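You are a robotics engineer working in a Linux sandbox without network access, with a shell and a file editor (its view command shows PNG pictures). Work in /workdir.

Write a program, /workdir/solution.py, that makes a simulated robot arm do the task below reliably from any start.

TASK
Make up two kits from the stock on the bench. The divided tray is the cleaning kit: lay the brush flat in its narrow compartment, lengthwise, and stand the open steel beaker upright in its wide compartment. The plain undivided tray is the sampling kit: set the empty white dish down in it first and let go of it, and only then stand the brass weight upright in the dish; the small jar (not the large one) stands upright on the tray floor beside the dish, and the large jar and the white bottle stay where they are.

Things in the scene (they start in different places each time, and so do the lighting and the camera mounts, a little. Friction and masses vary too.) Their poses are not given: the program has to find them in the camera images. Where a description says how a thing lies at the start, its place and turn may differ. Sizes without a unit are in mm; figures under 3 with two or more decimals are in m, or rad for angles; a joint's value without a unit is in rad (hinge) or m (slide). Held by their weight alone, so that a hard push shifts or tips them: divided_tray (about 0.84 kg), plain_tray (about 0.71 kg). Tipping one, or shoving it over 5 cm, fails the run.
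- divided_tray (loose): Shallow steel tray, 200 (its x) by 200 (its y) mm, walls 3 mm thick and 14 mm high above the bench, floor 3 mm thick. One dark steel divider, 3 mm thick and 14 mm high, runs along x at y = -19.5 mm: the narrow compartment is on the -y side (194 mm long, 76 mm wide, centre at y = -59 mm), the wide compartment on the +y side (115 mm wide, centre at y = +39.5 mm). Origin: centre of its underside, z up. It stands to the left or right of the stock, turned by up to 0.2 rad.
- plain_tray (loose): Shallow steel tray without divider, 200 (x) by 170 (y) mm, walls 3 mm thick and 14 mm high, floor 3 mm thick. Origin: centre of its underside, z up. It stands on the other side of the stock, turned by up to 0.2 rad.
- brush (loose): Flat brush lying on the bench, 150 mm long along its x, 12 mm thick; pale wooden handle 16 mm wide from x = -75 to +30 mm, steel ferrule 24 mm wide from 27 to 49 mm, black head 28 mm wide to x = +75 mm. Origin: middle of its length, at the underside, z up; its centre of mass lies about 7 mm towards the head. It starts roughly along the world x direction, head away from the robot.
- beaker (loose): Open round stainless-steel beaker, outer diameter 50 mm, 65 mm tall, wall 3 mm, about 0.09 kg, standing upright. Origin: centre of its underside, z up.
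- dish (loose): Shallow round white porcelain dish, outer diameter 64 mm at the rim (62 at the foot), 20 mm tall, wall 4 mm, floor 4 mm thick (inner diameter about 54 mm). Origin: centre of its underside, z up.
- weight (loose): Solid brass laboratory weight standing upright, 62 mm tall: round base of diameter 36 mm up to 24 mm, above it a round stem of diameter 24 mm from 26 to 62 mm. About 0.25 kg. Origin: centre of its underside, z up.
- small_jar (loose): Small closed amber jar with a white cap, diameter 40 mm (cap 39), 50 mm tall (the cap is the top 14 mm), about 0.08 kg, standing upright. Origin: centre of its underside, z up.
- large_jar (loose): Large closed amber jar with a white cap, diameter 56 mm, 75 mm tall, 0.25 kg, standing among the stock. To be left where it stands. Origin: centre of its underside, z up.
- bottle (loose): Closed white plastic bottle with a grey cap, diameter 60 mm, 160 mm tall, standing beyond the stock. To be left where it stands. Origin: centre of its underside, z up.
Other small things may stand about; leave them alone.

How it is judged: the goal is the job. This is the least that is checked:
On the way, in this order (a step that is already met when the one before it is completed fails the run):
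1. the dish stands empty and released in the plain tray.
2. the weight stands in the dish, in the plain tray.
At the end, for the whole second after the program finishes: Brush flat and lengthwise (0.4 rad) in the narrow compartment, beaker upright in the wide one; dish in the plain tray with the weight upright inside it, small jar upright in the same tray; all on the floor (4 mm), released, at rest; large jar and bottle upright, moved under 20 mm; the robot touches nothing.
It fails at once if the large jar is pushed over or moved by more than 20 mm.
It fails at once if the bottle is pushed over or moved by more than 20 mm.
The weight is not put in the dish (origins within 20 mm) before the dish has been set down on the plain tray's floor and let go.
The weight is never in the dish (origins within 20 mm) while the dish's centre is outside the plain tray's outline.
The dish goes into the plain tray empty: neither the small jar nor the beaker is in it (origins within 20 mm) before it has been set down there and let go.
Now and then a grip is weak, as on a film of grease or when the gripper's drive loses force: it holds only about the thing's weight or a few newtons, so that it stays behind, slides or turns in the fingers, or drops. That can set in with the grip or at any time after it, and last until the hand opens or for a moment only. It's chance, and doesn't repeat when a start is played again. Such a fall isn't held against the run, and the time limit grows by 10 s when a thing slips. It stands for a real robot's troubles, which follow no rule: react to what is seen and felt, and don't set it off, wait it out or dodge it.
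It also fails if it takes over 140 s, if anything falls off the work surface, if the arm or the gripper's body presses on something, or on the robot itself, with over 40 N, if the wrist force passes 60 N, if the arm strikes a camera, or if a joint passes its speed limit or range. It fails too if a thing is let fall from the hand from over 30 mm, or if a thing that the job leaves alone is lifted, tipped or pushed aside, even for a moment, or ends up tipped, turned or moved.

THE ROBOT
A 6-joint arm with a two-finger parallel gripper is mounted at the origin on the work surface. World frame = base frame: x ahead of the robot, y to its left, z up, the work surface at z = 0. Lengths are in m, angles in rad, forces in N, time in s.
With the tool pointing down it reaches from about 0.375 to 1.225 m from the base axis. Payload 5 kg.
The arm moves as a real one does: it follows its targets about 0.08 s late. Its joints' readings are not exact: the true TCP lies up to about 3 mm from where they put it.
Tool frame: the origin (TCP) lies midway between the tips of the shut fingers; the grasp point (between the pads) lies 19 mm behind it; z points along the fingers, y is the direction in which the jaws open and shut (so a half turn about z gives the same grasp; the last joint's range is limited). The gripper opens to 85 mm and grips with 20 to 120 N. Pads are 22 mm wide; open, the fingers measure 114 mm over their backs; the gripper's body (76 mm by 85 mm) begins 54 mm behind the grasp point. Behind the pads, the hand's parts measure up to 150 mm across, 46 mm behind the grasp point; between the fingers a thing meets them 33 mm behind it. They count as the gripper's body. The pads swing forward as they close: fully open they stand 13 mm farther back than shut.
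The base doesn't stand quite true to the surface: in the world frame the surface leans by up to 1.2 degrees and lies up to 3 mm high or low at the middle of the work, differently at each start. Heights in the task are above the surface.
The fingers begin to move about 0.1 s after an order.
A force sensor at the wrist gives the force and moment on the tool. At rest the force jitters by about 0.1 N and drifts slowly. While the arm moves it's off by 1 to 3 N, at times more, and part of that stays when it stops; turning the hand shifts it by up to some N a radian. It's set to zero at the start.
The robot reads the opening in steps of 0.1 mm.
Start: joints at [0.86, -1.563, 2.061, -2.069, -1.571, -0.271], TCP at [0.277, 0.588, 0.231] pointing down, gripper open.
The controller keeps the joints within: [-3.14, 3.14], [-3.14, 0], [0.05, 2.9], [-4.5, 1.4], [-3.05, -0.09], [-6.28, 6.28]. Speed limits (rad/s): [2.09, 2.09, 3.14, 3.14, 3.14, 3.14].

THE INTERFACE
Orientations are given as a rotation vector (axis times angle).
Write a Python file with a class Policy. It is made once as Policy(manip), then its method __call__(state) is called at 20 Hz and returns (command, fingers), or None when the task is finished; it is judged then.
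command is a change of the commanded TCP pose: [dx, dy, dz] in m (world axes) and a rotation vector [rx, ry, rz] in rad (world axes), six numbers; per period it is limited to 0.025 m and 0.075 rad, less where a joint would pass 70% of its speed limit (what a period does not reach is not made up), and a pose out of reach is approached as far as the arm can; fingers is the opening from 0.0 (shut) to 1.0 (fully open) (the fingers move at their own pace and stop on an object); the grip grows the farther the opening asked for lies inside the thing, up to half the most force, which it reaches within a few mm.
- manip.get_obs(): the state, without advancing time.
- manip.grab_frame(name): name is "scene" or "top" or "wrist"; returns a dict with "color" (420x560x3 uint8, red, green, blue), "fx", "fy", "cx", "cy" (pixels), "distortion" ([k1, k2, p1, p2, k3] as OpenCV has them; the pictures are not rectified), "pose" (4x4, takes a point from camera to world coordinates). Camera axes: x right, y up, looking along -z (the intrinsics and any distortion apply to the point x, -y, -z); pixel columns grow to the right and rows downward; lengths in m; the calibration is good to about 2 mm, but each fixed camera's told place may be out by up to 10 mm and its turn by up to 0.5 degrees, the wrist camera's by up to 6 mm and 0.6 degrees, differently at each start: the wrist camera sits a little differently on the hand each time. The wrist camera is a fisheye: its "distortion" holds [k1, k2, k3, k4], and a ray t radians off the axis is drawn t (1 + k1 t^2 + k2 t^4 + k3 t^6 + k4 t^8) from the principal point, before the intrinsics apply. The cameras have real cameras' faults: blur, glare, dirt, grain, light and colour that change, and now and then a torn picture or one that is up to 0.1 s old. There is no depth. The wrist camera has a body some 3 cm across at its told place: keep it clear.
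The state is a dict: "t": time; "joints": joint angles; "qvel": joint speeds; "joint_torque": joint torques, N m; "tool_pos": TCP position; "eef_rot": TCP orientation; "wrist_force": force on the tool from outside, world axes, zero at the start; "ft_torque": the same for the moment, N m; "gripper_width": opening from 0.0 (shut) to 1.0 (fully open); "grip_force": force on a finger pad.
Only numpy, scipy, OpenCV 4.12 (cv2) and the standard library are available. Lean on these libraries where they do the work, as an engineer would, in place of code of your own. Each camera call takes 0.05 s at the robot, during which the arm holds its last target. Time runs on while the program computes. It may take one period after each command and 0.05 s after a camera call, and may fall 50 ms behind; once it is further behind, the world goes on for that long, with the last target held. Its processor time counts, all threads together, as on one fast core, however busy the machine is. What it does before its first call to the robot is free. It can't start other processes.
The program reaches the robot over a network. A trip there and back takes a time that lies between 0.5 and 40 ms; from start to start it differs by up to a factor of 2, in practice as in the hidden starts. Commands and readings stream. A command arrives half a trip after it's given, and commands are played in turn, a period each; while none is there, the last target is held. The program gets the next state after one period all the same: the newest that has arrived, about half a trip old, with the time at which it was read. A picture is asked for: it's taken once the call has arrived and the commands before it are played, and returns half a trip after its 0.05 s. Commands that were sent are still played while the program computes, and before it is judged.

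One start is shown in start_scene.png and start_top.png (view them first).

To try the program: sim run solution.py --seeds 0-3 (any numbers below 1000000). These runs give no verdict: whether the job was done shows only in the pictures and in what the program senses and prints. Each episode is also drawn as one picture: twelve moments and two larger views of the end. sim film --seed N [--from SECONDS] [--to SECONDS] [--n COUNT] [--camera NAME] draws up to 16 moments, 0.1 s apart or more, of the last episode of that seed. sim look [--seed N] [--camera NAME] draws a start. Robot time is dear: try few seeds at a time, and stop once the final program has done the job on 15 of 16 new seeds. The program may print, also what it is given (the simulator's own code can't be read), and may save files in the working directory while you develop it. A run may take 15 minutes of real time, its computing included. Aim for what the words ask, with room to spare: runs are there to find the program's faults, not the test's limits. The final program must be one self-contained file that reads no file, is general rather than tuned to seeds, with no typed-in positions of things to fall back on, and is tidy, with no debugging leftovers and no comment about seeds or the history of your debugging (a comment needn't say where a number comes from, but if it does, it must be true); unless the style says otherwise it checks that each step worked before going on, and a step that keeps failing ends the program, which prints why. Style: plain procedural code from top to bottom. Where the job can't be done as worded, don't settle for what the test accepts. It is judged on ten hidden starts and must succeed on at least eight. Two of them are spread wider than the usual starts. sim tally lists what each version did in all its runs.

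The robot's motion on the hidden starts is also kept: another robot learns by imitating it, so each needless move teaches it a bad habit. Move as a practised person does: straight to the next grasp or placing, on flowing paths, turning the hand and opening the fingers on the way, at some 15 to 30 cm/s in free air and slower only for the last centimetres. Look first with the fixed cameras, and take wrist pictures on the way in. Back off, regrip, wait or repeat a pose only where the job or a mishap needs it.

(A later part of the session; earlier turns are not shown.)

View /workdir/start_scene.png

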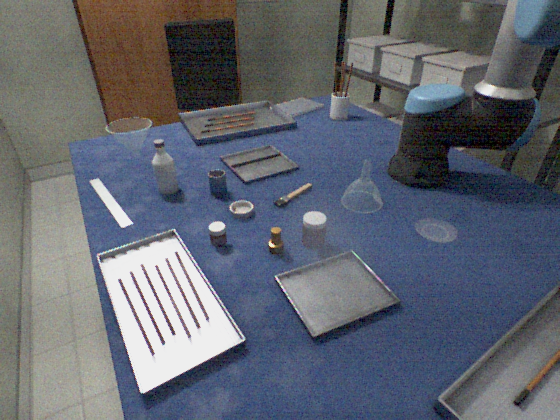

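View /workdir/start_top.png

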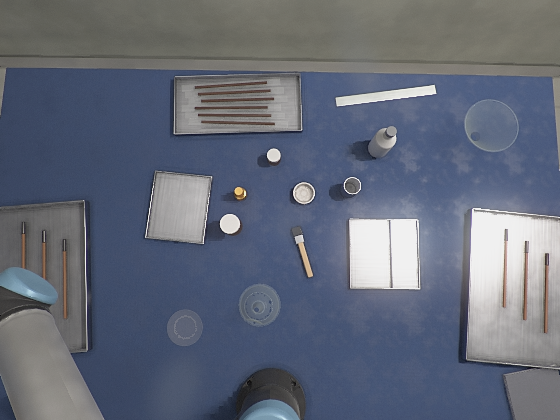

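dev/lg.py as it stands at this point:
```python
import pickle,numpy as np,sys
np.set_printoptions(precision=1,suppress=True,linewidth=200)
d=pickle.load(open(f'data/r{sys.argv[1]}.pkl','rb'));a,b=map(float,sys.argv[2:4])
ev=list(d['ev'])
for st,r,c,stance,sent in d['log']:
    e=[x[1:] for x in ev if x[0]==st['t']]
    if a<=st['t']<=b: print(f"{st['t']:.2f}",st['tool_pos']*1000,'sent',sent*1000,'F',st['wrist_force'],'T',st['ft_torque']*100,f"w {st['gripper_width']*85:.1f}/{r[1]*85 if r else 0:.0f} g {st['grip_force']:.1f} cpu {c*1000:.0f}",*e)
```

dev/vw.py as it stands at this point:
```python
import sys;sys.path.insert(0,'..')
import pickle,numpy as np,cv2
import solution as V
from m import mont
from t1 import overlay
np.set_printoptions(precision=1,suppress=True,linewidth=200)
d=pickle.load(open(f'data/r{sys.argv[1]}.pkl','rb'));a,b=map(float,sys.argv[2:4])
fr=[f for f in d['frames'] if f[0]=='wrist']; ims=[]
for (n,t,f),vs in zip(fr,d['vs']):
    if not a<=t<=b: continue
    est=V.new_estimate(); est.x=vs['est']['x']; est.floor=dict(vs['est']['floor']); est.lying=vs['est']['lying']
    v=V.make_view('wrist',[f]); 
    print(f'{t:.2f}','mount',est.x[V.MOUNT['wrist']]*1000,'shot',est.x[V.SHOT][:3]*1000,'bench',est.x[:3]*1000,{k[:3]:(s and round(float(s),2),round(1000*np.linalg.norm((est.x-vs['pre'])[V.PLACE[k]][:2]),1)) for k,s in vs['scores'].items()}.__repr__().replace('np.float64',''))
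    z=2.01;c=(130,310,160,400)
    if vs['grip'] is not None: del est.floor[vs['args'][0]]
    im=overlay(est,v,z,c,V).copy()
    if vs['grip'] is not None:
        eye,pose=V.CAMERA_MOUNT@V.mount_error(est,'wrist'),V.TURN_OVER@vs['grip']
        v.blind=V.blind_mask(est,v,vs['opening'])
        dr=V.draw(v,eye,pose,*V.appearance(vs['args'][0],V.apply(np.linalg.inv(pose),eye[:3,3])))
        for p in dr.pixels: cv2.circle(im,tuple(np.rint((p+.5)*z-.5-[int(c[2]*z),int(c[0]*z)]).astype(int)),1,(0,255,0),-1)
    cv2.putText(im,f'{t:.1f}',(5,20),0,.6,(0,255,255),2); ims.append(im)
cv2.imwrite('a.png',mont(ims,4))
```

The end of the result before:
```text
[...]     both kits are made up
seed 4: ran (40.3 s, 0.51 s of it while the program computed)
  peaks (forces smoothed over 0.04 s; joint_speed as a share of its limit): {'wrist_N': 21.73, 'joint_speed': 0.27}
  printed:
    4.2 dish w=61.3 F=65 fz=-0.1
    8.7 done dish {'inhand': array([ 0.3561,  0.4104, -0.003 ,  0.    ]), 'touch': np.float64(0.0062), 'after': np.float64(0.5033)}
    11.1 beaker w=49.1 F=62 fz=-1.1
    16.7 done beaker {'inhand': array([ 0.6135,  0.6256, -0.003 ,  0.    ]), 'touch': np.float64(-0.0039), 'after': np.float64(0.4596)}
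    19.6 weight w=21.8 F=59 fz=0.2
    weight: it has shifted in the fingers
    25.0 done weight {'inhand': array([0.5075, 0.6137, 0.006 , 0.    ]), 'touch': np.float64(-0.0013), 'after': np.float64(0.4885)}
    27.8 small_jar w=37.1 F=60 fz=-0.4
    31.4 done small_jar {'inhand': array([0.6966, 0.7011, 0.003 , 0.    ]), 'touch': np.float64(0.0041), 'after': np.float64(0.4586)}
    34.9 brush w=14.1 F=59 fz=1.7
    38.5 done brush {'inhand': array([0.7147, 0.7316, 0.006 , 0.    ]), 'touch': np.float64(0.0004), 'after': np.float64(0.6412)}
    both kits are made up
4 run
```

```bash
cd /workdir; ls -t pics | head -4; cd dev; cat > pk.py <<'E'
import pickle,numpy as np,sys
np.set_printoptions(precision=1,suppress=True,linewidth=200)
for s in sys.argv[1:]:
    d=pickle.load(open(f'data/r{s}.pkl','rb')); last=-9
    for i,(st,r,c,stance,sent) in enumerate(d['log']):
        F=np.linalg.norm(st['wrist_force'])
        if F>9 and st['t']>last+1:
            last=st['t']; print(s,round(last,2),[e[1:] for e in d['ev'] if e[0]<=last][-2:],np.array([np.linalg.norm(l[0]['wrist_force']) for l in d['log'][i-2:i+5]]),'vz',round(1000*(d['log'][i-1][0]['tool_pos'][2]-d['log'][i-2][0]['tool_pos'][2])/.05))
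E
python3 pk.py 1 2 3 4; python3 lg.py 2 21.7 23.5 | cut -c1-150; python3 vw.py 4 0 50
```

View /workdir/dev/a.png

```text
film_44_4.png
film_44_3.png
film_44_2.png
film_44_1.png
1 6.68 [('set_down', 'dish'), ('let_go', 'dish')] [ 0.7  0.7 20.6 21.5  0.9  0.3  0.4] vz -11
1 13.39 [('set_down', 'brush'), ('let_go', 'brush')] [ 0.4  0.3  9.1 10.   0.7  0.5  0.5] vz -11
1 21.76 [('set_down', 'weight'), ('let_go', 'weight')] [ 1.8  1.6 16.7 16.1  1.5  0.6  0.4] vz -11
1 28.97 [('set_down', 'small_jar'), ('let_go', 'small_jar')] [ 0.7  0.9 19.2 18.7  1.   0.3  0.4] vz -11
1 35.77 [('set_down', 'beaker'), ('let_go', 'beaker')] [ 0.9  1.1 10.1 11.1  1.   0.8  0.3] vz -11
2 7.3 [('set_down', 'brush'), ('let_go', 'brush')] [ 0.4  1.3 44.3 50.7  3.   0.4  0.4] vz -11
2 13.29 [('set_down', 'dish'), ('let_go', 'dish')] [ 1.1  1.  15.4 20.5  0.8  0.3  0.3] vz -11
2 18.52 [('set_down', 'weight'), ('let_go', 'weight')] [ 2.1  2.5 10.3 13.1  2.3  0.4  0.4] vz -11
2 27.51 [('set_down', 'beaker'), ('let_go', 'beaker')] [ 0.9  1.2  9.7 16.4  1.3  0.6  0.3] vz -11
2 34.64 [('set_down', 'small_jar'), ('let_go', 'small_jar')] [ 1.1  1.3 11.7 14.1  1.7  0.6  0.4] vz -11
3 3.98 [('approach', 'dish'), ('close_on', 'dish')] [ 0.4  0.2 10.5 14.6  3.9  0.5  1.4] vz 2
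3 6.68 [('set_down', 'dish'), ('let_go', 'dish')] [ 0.7  0.7 14.9 16.2  0.5  0.5  0.2] vz -11
3 13.64 [('set_down', 'weight'), ('let_go', 'weight')] [ 2.8  3.  15.7 15.1  2.1  0.4  0.2] vz -11
3 20.61 [('set_down', 'beaker'), ('let_go', 'beaker')] [ 0.7  1.2 13.2 10.4  1.3  0.3  0.3] vz -11
3 26.12 [('set_down', 'brush'), ('let_go', 'brush')] [ 0.8  0.9 21.4 18.6  0.8  0.2  0.4] vz -11
3 34.98 [('set_down', 'small_jar'), ('let_go', 'small_jar')] [ 1.1  4.  11.6  1.3  0.2  0.5  0.2] vz -11
4 8.14 [('set_down', 'dish'), ('let_go', 'dish')] [ 1.1  0.6 19.3 17.9  0.4  0.5  0.3] vz -24
4 16.01 [('set_down', 'beaker'), ('let_go', 'beaker')] [1.1 8.8 9.1 1.  0.3 0.4 0.5] vz -11
4 30.77 [('set_down', 'small_jar'), ('let_go', 'small_jar')] [ 1.   1.  13.5 12.6  1.1  0.6  0.4] vz -12
4 37.99 [('set_down', 'brush'), ('let_go', 'brush')] [ 0.7  0.4 21.1 20.2  0.3  0.4  0.3] vz -11
21.74 [ 710.8 -113.8   27.1] sent [ 710.8 -113.8   27.4] F [-0.1 -0.2 -0. ] T [-2.2  2.1  0.6] w 59.4/46 g 0.0 cpu 1
21.79 [ 710.8 -113.8   27.2] sent [ 710.8 -113.8   27.6] F [-0.2 -0.1  0.2] T [-2.9  2.3 -0.3] w 52.0/44 g 0.0 cpu 0
21.84 [ 711.1 -113.9   27.6] sent [ 710.8 -113.8   27.8] F [ 0.3 -0.3  1.7] T [6.5 3.3 0.3] w 49.1/42 g 60.2 cpu 1
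21.89 [ 711.  -113.9   27.7] sent [ 710.8 -113.8   27.8] F [ 0.4 -0.4  0.5] T [-4.5 -7.2 -0.3] w 49.1/42 g 61.8 cpu 0
21.94 [ 710.9 -113.9   27.7] sent [ 710.8 -113.8   27.9] F [-0.1 -0.4 -0.8] T [-2.9  1.8 -0.4] w 49.1/42 g 62.0 cpu 0
21.99 [ 710.8 -113.8   27.7] sent [ 710.8 -113.8   27.9] F [ 0.  -0.4 -0.8] T [-2.9  1.6 -0.3] w 49.1/42 g 62.0 cpu 0
22.04 [ 710.8 -113.8   27.8] sent [ 710.8 -113.9   28.2] F [ 0.  -0.4 -0.9] T [-3.1 -0.4  0.1] w 47.9/42 g 43.6 cpu 0
22.09 [ 710.8 -113.8   27.8] sent [ 710.8 -113.9   29.6] F [ 0.2 -0.7 -0.9] T [-3.2 -0.5  0.4] w 47.9/42 g 43.6 cpu 0
22.14 [ 710.7 -113.8   28. ] sent [ 710.8 -113.9   32.8] F [-0.2 -0.3 -1.3] T [-3.5  1.2  0.4] w 47.9/42 g 43.5 cpu 0
22.19 [ 710.6 -113.8   28.7] sent [ 710.6 -113.8   28.7] F [-0.2 -0.3 -1.7] T [-3.1  0.4 -0.4] w 48.2/42 g 28.7 cpu 0
22.24 [ 710.6 -113.8   30.5] sent [ 710.7 -113.8   28.6] F [-0.4 -0.6  0.3] T [-1.2 10.2  0.7] w 48.2/42 g 27.0 cpu 0
22.29 [ 711.  -113.9   30.5] sent [ 710.7 -113.8   28.4] F [ 0.4 -0.3 -0.1] T [-4.8 -7.9  0.9] w 48.2/42 g 26.8 cpu 0
22.34 [ 710.7 -113.8   29.3] sent [ 710.7 -113.8   28.1] F [ 0.  -0.2 -1.3] T [-2.4  4.3  0.2] w 48.2/42 g 26.8 cpu 0
22.39 [ 710.6 -113.7   28.6] sent [ 710.7 -113.8   27.7] F [ 0.1 -0.4 -0.9] T [-0.9  2.5 -0.9] w 48.2/42 g 26.8 cpu 0
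22.44 [ 710.6 -113.7   28.2] sent [ 710.7 -113.8   27.2] F [-0.4 -0.7 -1. ] T [-2.4  2.3  0.9] w 48.2/42 g 26.8 cpu 0
22.49 [ 710.6 -113.7   27.9] sent [ 710.8 -113.8   26.7] F [-0.3 -0.3 -0.8] T [-2.9  1.6 -0.4] w 48.2/42 g 26.8 cpu 0
22.54 [ 710.7 -113.8   27.5] sent [ 710.7 -113.8   27.9] F [-0.7 -0.5  2.8] T [12.2 14.2  0.6] w 48.2/78 g 25.8 cpu 1
22.59 [ 710.9 -113.8   27.2] sent [ 710.7 -113.8   27.9] F [-0.2 -0.1  2.3] T [16.5  4.4 -0.9] w 48.2/78 g 26.1 cpu 0
22.64 [ 710.7 -113.8   27.4] sent [ 710.7 -113.8   27.9] F [-0.3 -0.4 -0.8] T [-1.5  4.7  0. ] w 48.2/78 g 25.8 cpu 1
22.69 [ 710.7 -113.8   27.7] sent [ 710.7 -113.8   27.9] F [-0.1 -0.5  0.1] T [-3.1  2.  -0.8] w 52.8/78 g 0.0 cpu 0
22.74 [ 710.8 -113.8   27.9] sent [ 710.7 -113.8   27.9] F [-0.2 -0.4  0.3] T [-3.5  2.  -0.4] w 60.0/78 g 0.0 cpu 0
22.79 [ 710.8 -113.8   27.9] sent [ 710.7 -113.8   27.9] F [-0.3 -0.5  0.2] T [-2.9  2.7 -0.2] w 67.1/78 g 0.0 cpu 0
22.84 [ 710.7 -113.8   27.9] sent [ 710.8 -113.8   27.8] F [-0.2 -0.5 -0. ] T [-2.8  1.9  0.8] w 74.0/52 g 0.0 cpu 1 ('close_on', 'beaker')
22.89 [ 710.7 -113.8   27.9] sent [ 710.8 -113.8   27.7] F [-0.3 -0.6  0.2] T [-3.2  1.2  0.4] w 77.8/52 g 0.0 cpu 0
22.94 [ 710.8 -113.8   27.9] sent [ 710.8 -113.8   27.5] F [-0.2 -0.2  0.2] T [-2.   1.9 -0.2] w 78.0/52 g 0.0 cpu 0
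22.99 [ 710.8 -113.8   27.8] sent [ 710.8 -113.8   27.3] F [-0.2 -0.3 -0.3] T [-3.3  1.   0.5] w 73.5/50 g 0.0 cpu 1
23.04 [ 710.8 -113.8   27.6] sent [ 710.8 -113.8   27.3] F [-0.2 -0.2 -0. ] T [-2.5  1.9  0.8] w 66.6/48 g 0.0 cpu 1
23.09 [ 710.8 -113.8   27.4] sent [ 710.8 -113.8   27.4] F [-0.  -0.3 -0. ] T [-2.2  1.6  0.1] w 59.4/46 g 0.0 cpu 0
23.14 [ 710.8 -113.8   27.4] sent [ 710.8 -113.8   27.6] F [-0.3 -0.3  0.1] T [-3.1  0.9 -1. ] w 52.0/44 g 0.0 cpu 0
23.19 [ 710.8 -113.8   27.4] sent [ 710.8 -113.8   27.8] F [-0.8  0.5  2.9] T [27.6 23.4  1.4] w 48.3/42 g 12.6 cpu 1
23.24 [ 711.  -113.9   27.7] sent [ 710.8 -113.8   27.8] F [-0.3 -0.3 -1. ] T [-3.3  1.4  0.1] w 47.8/42 g 61.7 cpu 0
23.29 [ 710.8 -113.8   27.7] sent [ 710.8 -113.8   27.9] F [-0.3 -0.3 -0.7] T [-1.8  2.6 -0.6] w 47.8/42 g 61.7 cpu 0
23.34 [ 710.8 -113.8   27.7] sent [ 710.8 -113.8   27.9] F [-0.2 -0.2 -0.6] T [-3.   1.1 -1. ] w 47.8/42 g 61.7 cpu 0
23.39 [ 710.8 -113.8   27.8] sent [ 710.8 -113.9   28.2] F [-0.1 -0.1 -0.9] T [-3.3  2.1 -1.4] w 47.8/42 g 61.7 cpu 0
23.44 [ 710.8 -113.8   27.8] sent [ 710.8 -113.9   29.6] F [-0.4 -0.3 -0.7] T [-1.7  0.7 -0.8] w 47.8/42 g 61.7 cpu 1
23.49 [ 710.7 -113.8   28. ] sent [ 710.8 -113.9   32.8] F [-0.2 -0.4 -1.1] T [-3.6  0.9  0.3] w 47.8/42 g 61.7 cpu 1
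0.00 mount [-1.9 -1.9  0.1  0.5  0.6 -3.1] shot [ 0.   0.1 -0. ] bench [  1.2 -15.4   6.5] {'div': (0.84, (1.3))}
2.08 mount [-1.8 -2.   0.4  0.7  0.9 -2.6] shot [-4.4  1.4  2. ] bench [  0.6 -14.7   6.1] {'div': (0.88, (0.3)), 'dis': (0.57, (0.4))}
3.09 mount [-1.5 -1.9  0.5  0.1  2.6 -3.3] shot [-0.7 -0.1  1.5] bench [  0.1 -10.5   4.5] {'dis': (0.69, (4.7)), 'bru': (None, (3.6)), 'div': (0.63, (3.2))}
7.34 mount [-1.6 -1.8  0.4 -0.9  2.2 -2.7] shot [-1.5  0.1  0.7] bench [  0.4 -10.9   3.6] {'pla': (0.82, (2.9)), 'bea': (0.61, (1.7))}
8.69 mount [-1.5 -1.7  0.3 -1.   2.4 -3.6] shot [-0.1 -0.4  0.5] bench [  0.4 -10.8   3.7] {'dis': (0.5, (2.1)), 'pla': (None, (0.4)), 'bea': (0.62, (0.7))}
9.85 mount [-2.  -2.2  0.5  2.4 -0.9 -2.6] shot [-1.1  1.  -2.5] bench [ 0.3 -8.4  4.5] {'bea': (0.68, (2.0)), 'sma': (0.76, (2.0)), 'dis': (0.59, (1.2)), 'pla': (0.81, (1.4)), 'lar': (0.69, (2.4)), 'wei': (0.57, (2.3))}
14.30 mount [-2.  -2.2  0.5  2.3 -0.7 -2.7] shot [ 1.  -0.2  0.3] bench [ 0.3 -8.1  4.4] {'div': (0.84, (0.3))}
16.66 mount [-2.2 -1.9  0.4  0.8 -1.8 -2.7] shot [-0.1 -1.8  6. ] bench [ 0.  -8.   4.4] {'bea': (0.46, (0.8)), 'div': (0.78, (0.8))}
18.41 mount [-2.1 -2.1  0.5  1.9 -1.3 -2.6] shot [-0.4  0.1  0.3] bench [ 0.5 -7.8  3.1] {'lar': (0.83, (0.5)), 'wei': (0.61, (1.1)), 'bru': (0.73, (1.3)), 'sma': (0.67, (1.1))}
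22.07 mount [-2.2 -2.1  0.4  1.7 -2.2 -2.2] shot [-0.3 -0.4 -0.2] bench [ 0.7 -7.3  3.4] {'dis': (0.52, (1.1)), 'pla': (0.9, (0.4)), 'sma': (0.64, (0.3))}
25.02 mount [-2.2 -2.   0.5  1.4 -2.1 -2.4] shot [-0.4  0.9 -1.9] bench [ 0.3 -7.1  4.2] {'dis': (0.48, (1.9)), 'wei': (0.49, (1.1)), 'pla': (0.87, (0.3))}
26.57 mount [-2.2 -2.1  0.6  2.3 -1.9 -2.5] shot [-0.4  0.8 -1.5] bench [ 0.5 -6.9  3.8] {'sma': (0.68, (0.7)), 'lar': (0.73, (0.5)), 'bru': (0.6, (1.0))}
29.82 mount [-2.2 -2.2  0.6  2.9 -1.7 -2.4] shot [-1.3  0.6  0.7] bench [ 0.2 -6.8  4.4] {'wei': (0.56, (0.8)), 'dis': (0.54, (0.5)), 'pla': (0.85, (0.6))}
31.43 mount [-2.1 -2.3  0.6  3.7 -1.4 -2.7] shot [ 0.3  0.4 -1.2] bench [ 0.3 -6.8  4.2] {'pla': (0.87, (0.8)), 'wei': (0.57, (0.7)), 'dis': (0.76, (1.7)), 'sma': (0.46, (0.5))}
33.93 mount [-2.1 -2.3  0.7  4.  -1.3 -2.6] shot [ 0.2 -0.2  1.3] bench [ 0.4 -7.3  4.2] {'bru': (0.74, (0.8)), 'lar': (None, (0.2))}
36.68 mount [-2.1 -2.2  0.7  3.7 -1.4 -2.6] shot [1.3 1.8 1.4] bench [-0.3 -6.8  2.7] {'div': (None, (0.0)), 'bea': (0.66, (0.4))}
38.49 mount [-2.1 -2.2  0.7  3.7 -1.6 -2.7] shot [ 0.  -0.2  0.9] bench [-0.4 -6.4  2.3] {'bru': (0.64, (0.5)), 'div': (0.83, (0.8)), 'bea': (0.65, (0.7))}
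```

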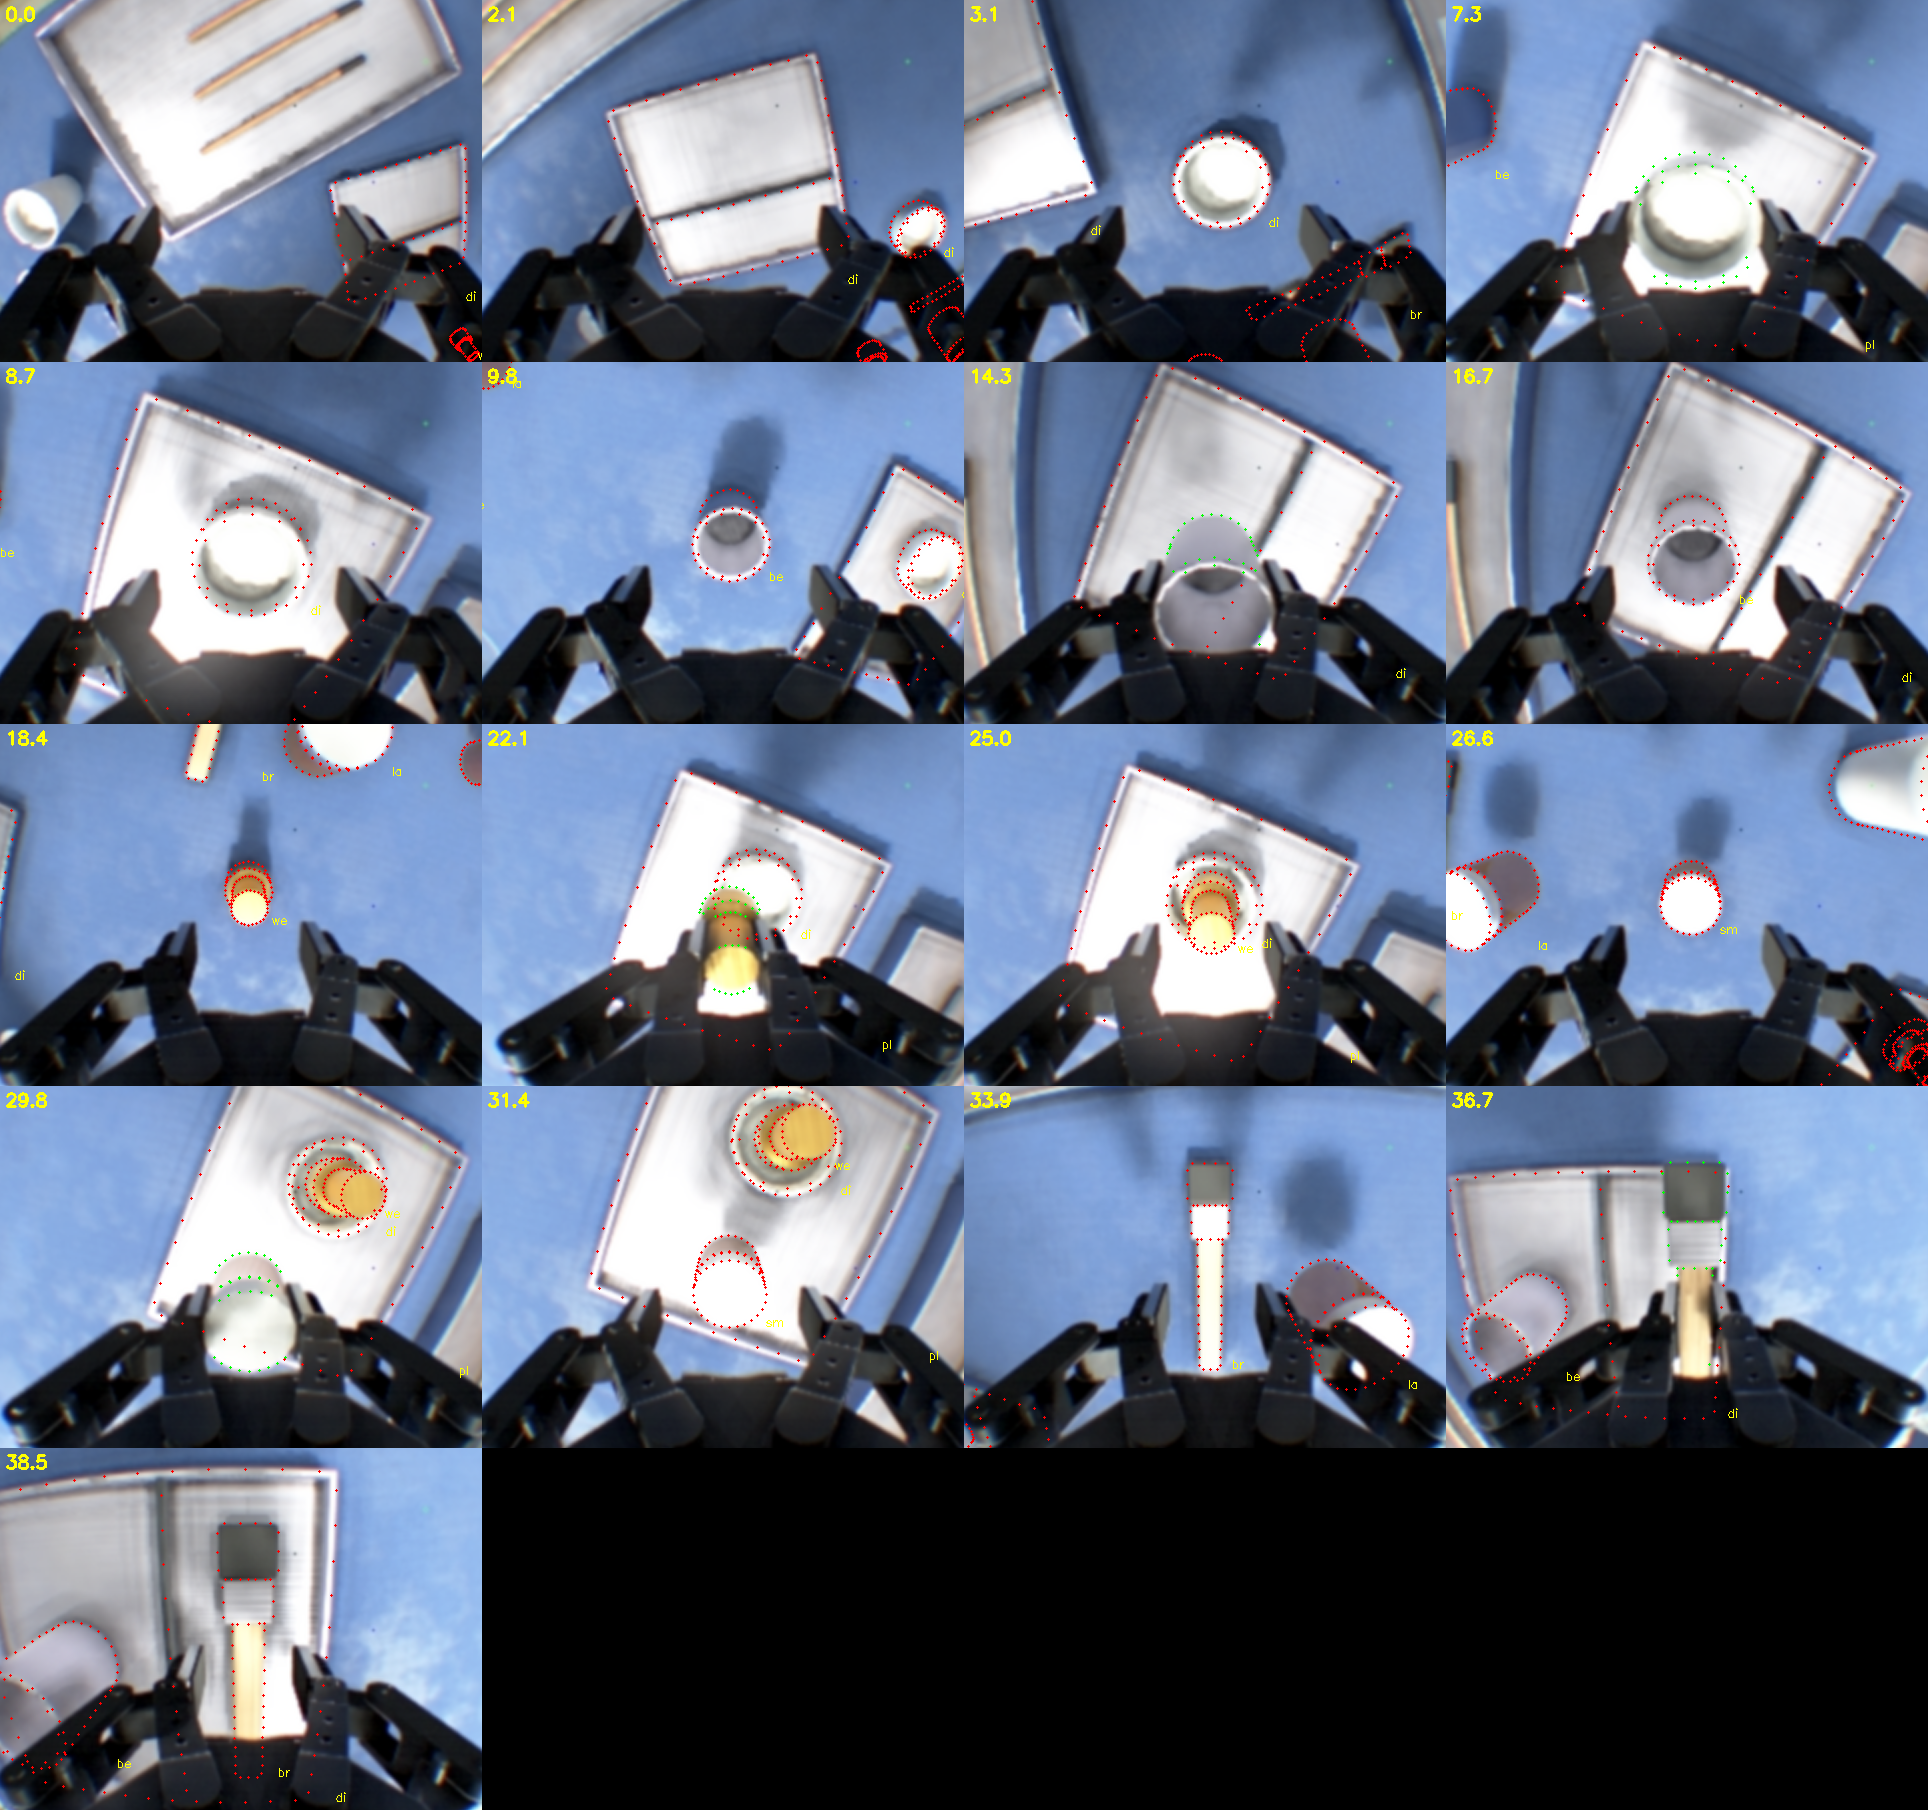

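```bash
cd /workdir/dev; python3 lg.py 2 7.0 7.6 | cut -c1-150;python3 lg.py 3 25.9 26.3 | cut -c1-150; python3 lg.py 1 6.5 6.9 | cut -c1-150; python3 - <<'E'
import pickle,numpy as np
np.set_printoptions(precision=2,suppress=True,linewidth=200)
d=pickle.load(open('data/r2.pkl','rb'))
for st,r,c,stance,sent in d['log']:
    if 7.15<st['t']<7.5: print(st['t'],st['tool_pos']*1000,sent*1000,st['joints'],st['joint_torque'],st['qvel']*100)
E
```

View /workdir/pics/film_44_2.png

```text
7.00 [367.2 218.    9.3] sent [367.2 218.    7.8] F [ 0.1 -0.  -0.3] T [-1.6  0.2 -1.7] w 14.2/8 g 58.7 cpu 0
7.05 [367.2 218.    8.7] sent [367.2 218.1   7.3] F [-0.2 -0.2 -0.3] T [-2.4  0.9 -0.6] w 14.2/8 g 58.7 cpu 1
7.10 [367.2 218.    8.2] sent [367.2 218.1   6.7] F [-0.3 -0.1 -0.2] T [-2.3  1.5  0. ] w 14.2/8 g 58.7 cpu 0
7.15 [367.2 218.    7.6] sent [367.2 218.1   6.2] F [-0.1 -0.   0.1] T [-2.5  1.3  0.5] w 14.2/8 g 58.7 cpu 0
7.20 [367.2 218.    7.1] sent [367.2 218.1   5.6] F [-0.1 -0.4 -0.1] T [-2.8  1.5 -1.2] w 14.2/8 g 58.7 cpu 1
7.25 [367.2 218.1   6.5] sent [367.2 218.1   5. ] F [-0.7 -0.3  1. ] T [-0.9 12.2  0.5] w 14.2/8 g 59.4 cpu 0
7.30 [367.5 218.1   6.2] sent [367.5 218.1   6.6] F [-13.7  -3.2  42. ] T [-58.6 395.   17.5] w 14.2/44 g 73.3 cpu 0 ('let_go', 'brush')
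7.35 [368.1 218.2   6.2] sent [367.5 218.1   6.6] F [-15.3  -3.   48.3] T [-59.4 434.4  30.1] w 14.2/44 g 75.5 cpu 0
7.40 [368.1 218.2   6.5] sent [367.5 218.1   6.6] F [ 0.7 -0.5  2.9] T [ -7.4 -27.7  -0.8] w 14.2/44 g 60.2 cpu 0
7.45 [367.8 218.2   6.6] sent [367.5 218.1   6.6] F [-0.3 -0.2  0.1] T [-3.   3.5  0.4] w 18.8/44 g 0.0 cpu 0
7.50 [367.6 218.1   6.7] sent [367.5 218.1   7. ] F [-0.3 -0.2  0.2] T [-2.9  1.2 -0.7] w 26.1/44 g 0.0 cpu 0
7.55 [367.6 218.1   6.7] sent [367.5 218.1   8.5] F [-0.2 -0.1  0.1] T [-2.2  1.1 -0.2] w 33.6/44 g 0.0 cpu 1
7.60 [367.5 218.1   6.9] sent [367.5 218.1  12.1] F [-0.3 -0.1 -0.2] T [-1.6  1.7  0.2] w 41.0/44 g 0.0 cpu 1
25.92 [ 509.1 -469.7    2.2] sent [ 509.1 -469.7    0.8] F [ 0.1 -0.  -0.3] T [-2.9  2.2 -1.2] w 14.2/8 g 58.5 cpu 0
25.97 [ 509.1 -469.7    1.6] sent [ 509.1 -469.7    0.3] F [ 0.4 -0.2 -0.8] T [-4.   2.2 -1. ] w 14.2/8 g 58.5 cpu 0
26.02 [ 509.1 -469.7    1.1] sent [ 509.1 -469.7   -0.3] F [ 0.   0.1 -0.8] T [-3.2  1.6  0.1] w 14.2/8 g 58.5 cpu 1
26.07 [ 509.1 -469.7    0.5] sent [ 509.1 -469.7   -0.8] F [-0.1  0.1 -0.8] T [-3.7  2.3  0. ] w 14.2/8 g 58.6 cpu 0
26.12 [ 509.2 -469.9    0.2] sent [ 509.2 -469.9    0.6] F [-5.   6.5 19.7] T [174.1 138.4   3.2] w 14.2/44 g 68.7 cpu 1 ('let_go', 'brush')
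26.17 [ 509.4 -470.1    0.2] sent [ 509.2 -469.9    0.6] F [-3.3  5.4 17.5] T [149.7 104.    5.6] w 14.2/44 g 68.2 cpu 0
26.22 [ 509.3 -470.     0.5] sent [ 509.2 -469.9    0.6] F [ 0.7  0.1 -0.3] T [-2.7 -9.8  0.5] w 14.2/44 g 58.7 cpu 0
26.27 [ 509.3 -469.9    0.6] sent [ 509.2 -469.9    0.6] F [-0.1  0.2 -0. ] T [-3.6  2.8  0.1] w 20.0/44 g 0.0 cpu 0
6.53 [417.8 292.4   6.4] sent [417.9 292.4   5.1] F [-0.3  0.1 -0.9] T [-0.1 -2.8 -0.7] w 60.9/56 g 65.0 cpu 1
6.58 [417.8 292.4   5.8] sent [417.9 292.4   4.5] F [-0.3 -0.  -0.6] T [-0.7 -3.1 -0.1] w 60.9/56 g 65.0 cpu 0
6.63 [417.8 292.4   5.3] sent [417.8 292.4   3.9] F [-0.   0.  -0.7] T [ 0.4 -2.9  0.7] w 60.9/56 g 65.0 cpu 0
6.68 [418.2 292.5   5. ] sent [418.2 292.5   5.4] F [-4.2 -1.4 20.1] T [-46.  103.9  -0. ] w 60.9/85 g 66.9 cpu 0 ('let_go', 'dish')
6.73 [418.7 292.6   5. ] sent [418.2 292.5   5.4] F [-3.9 -1.1 21.1] T [-38.4 104.7   1. ] w 60.9/85 g 67.0 cpu 0
6.78 [418.5 292.6   5.3] sent [418.2 292.5   5.4] F [-0.5 -0.  -0.7] T [-1.5 -0.6  0.7] w 60.9/85 g 65.0 cpu 0
6.83 [418.3 292.5   5.4] sent [418.2 292.5   5.4] F [-0.3  0.  -0.1] T [-1.2 -2.  -0.2] w 66.7/85 g 0.0 cpu 1
6.88 [418.2 292.5   5.4] sent [418.2 292.5   5.7] F [-0.2  0.3  0.1] T [-2.2 -1.5 -0.4] w 73.6/85 g 0.0 cpu 0
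7.2 [367.17 218.05   7.06] [367.2  218.07   5.6 ] [ 0.11 -1.59  2.65 -2.64 -1.56  0.27] [ -0.16 -23.75 -24.83  -4.15  -0.     0.01] [ 0.08  3.28  0.54 -4.08  0.22  0.07]
7.25 [367.18 218.06   6.51] [367.21 218.07   5.05] [ 0.11 -1.59  2.65 -2.64 -1.56  0.27] [ -0.15 -23.72 -24.7   -4.13  -0.03  -0.01] [ 0.1   3.28  0.61 -4.52  0.19  1.29]
7.3 [367.52 218.12   6.23] [367.52 218.12   6.63] [ 0.11 -1.59  2.65 -2.64 -1.56  0.27] [ -2.28  -9.66 -19.06  -3.08   0.12   0.14] [ 0.27  2.47 -0.54 -4.85 -0.24 -0.02]
7.35 [368.14 218.2    6.21] [367.52 218.12   6.63] [ 0.11 -1.59  2.65 -2.64 -1.56  0.27] [ -1.94 -15.17 -17.15  -1.55   0.13   0.28] [ 0.03  0.62 -0.49 -1.45 -0.01 -0.19]
7.4 [368.08 218.2    6.48] [367.52 218.12   6.63] [ 0.11 -1.59  2.65 -2.64 -1.56  0.27] [ -0.12 -21.48 -23.15  -3.83  -0.06   0.01] [-0.02 -2.59 -0.15  4.04 -0.03  0.26]
7.45 [367.76 218.15   6.64] [367.52 218.12   6.63] [ 0.11 -1.59  2.65 -2.64 -1.56  0.27] [ -0.38 -21.51 -24.79  -4.44  -0.01  -0.01] [ 0.01 -1.18  0.29  1.8  -0.13 -0.08]
```

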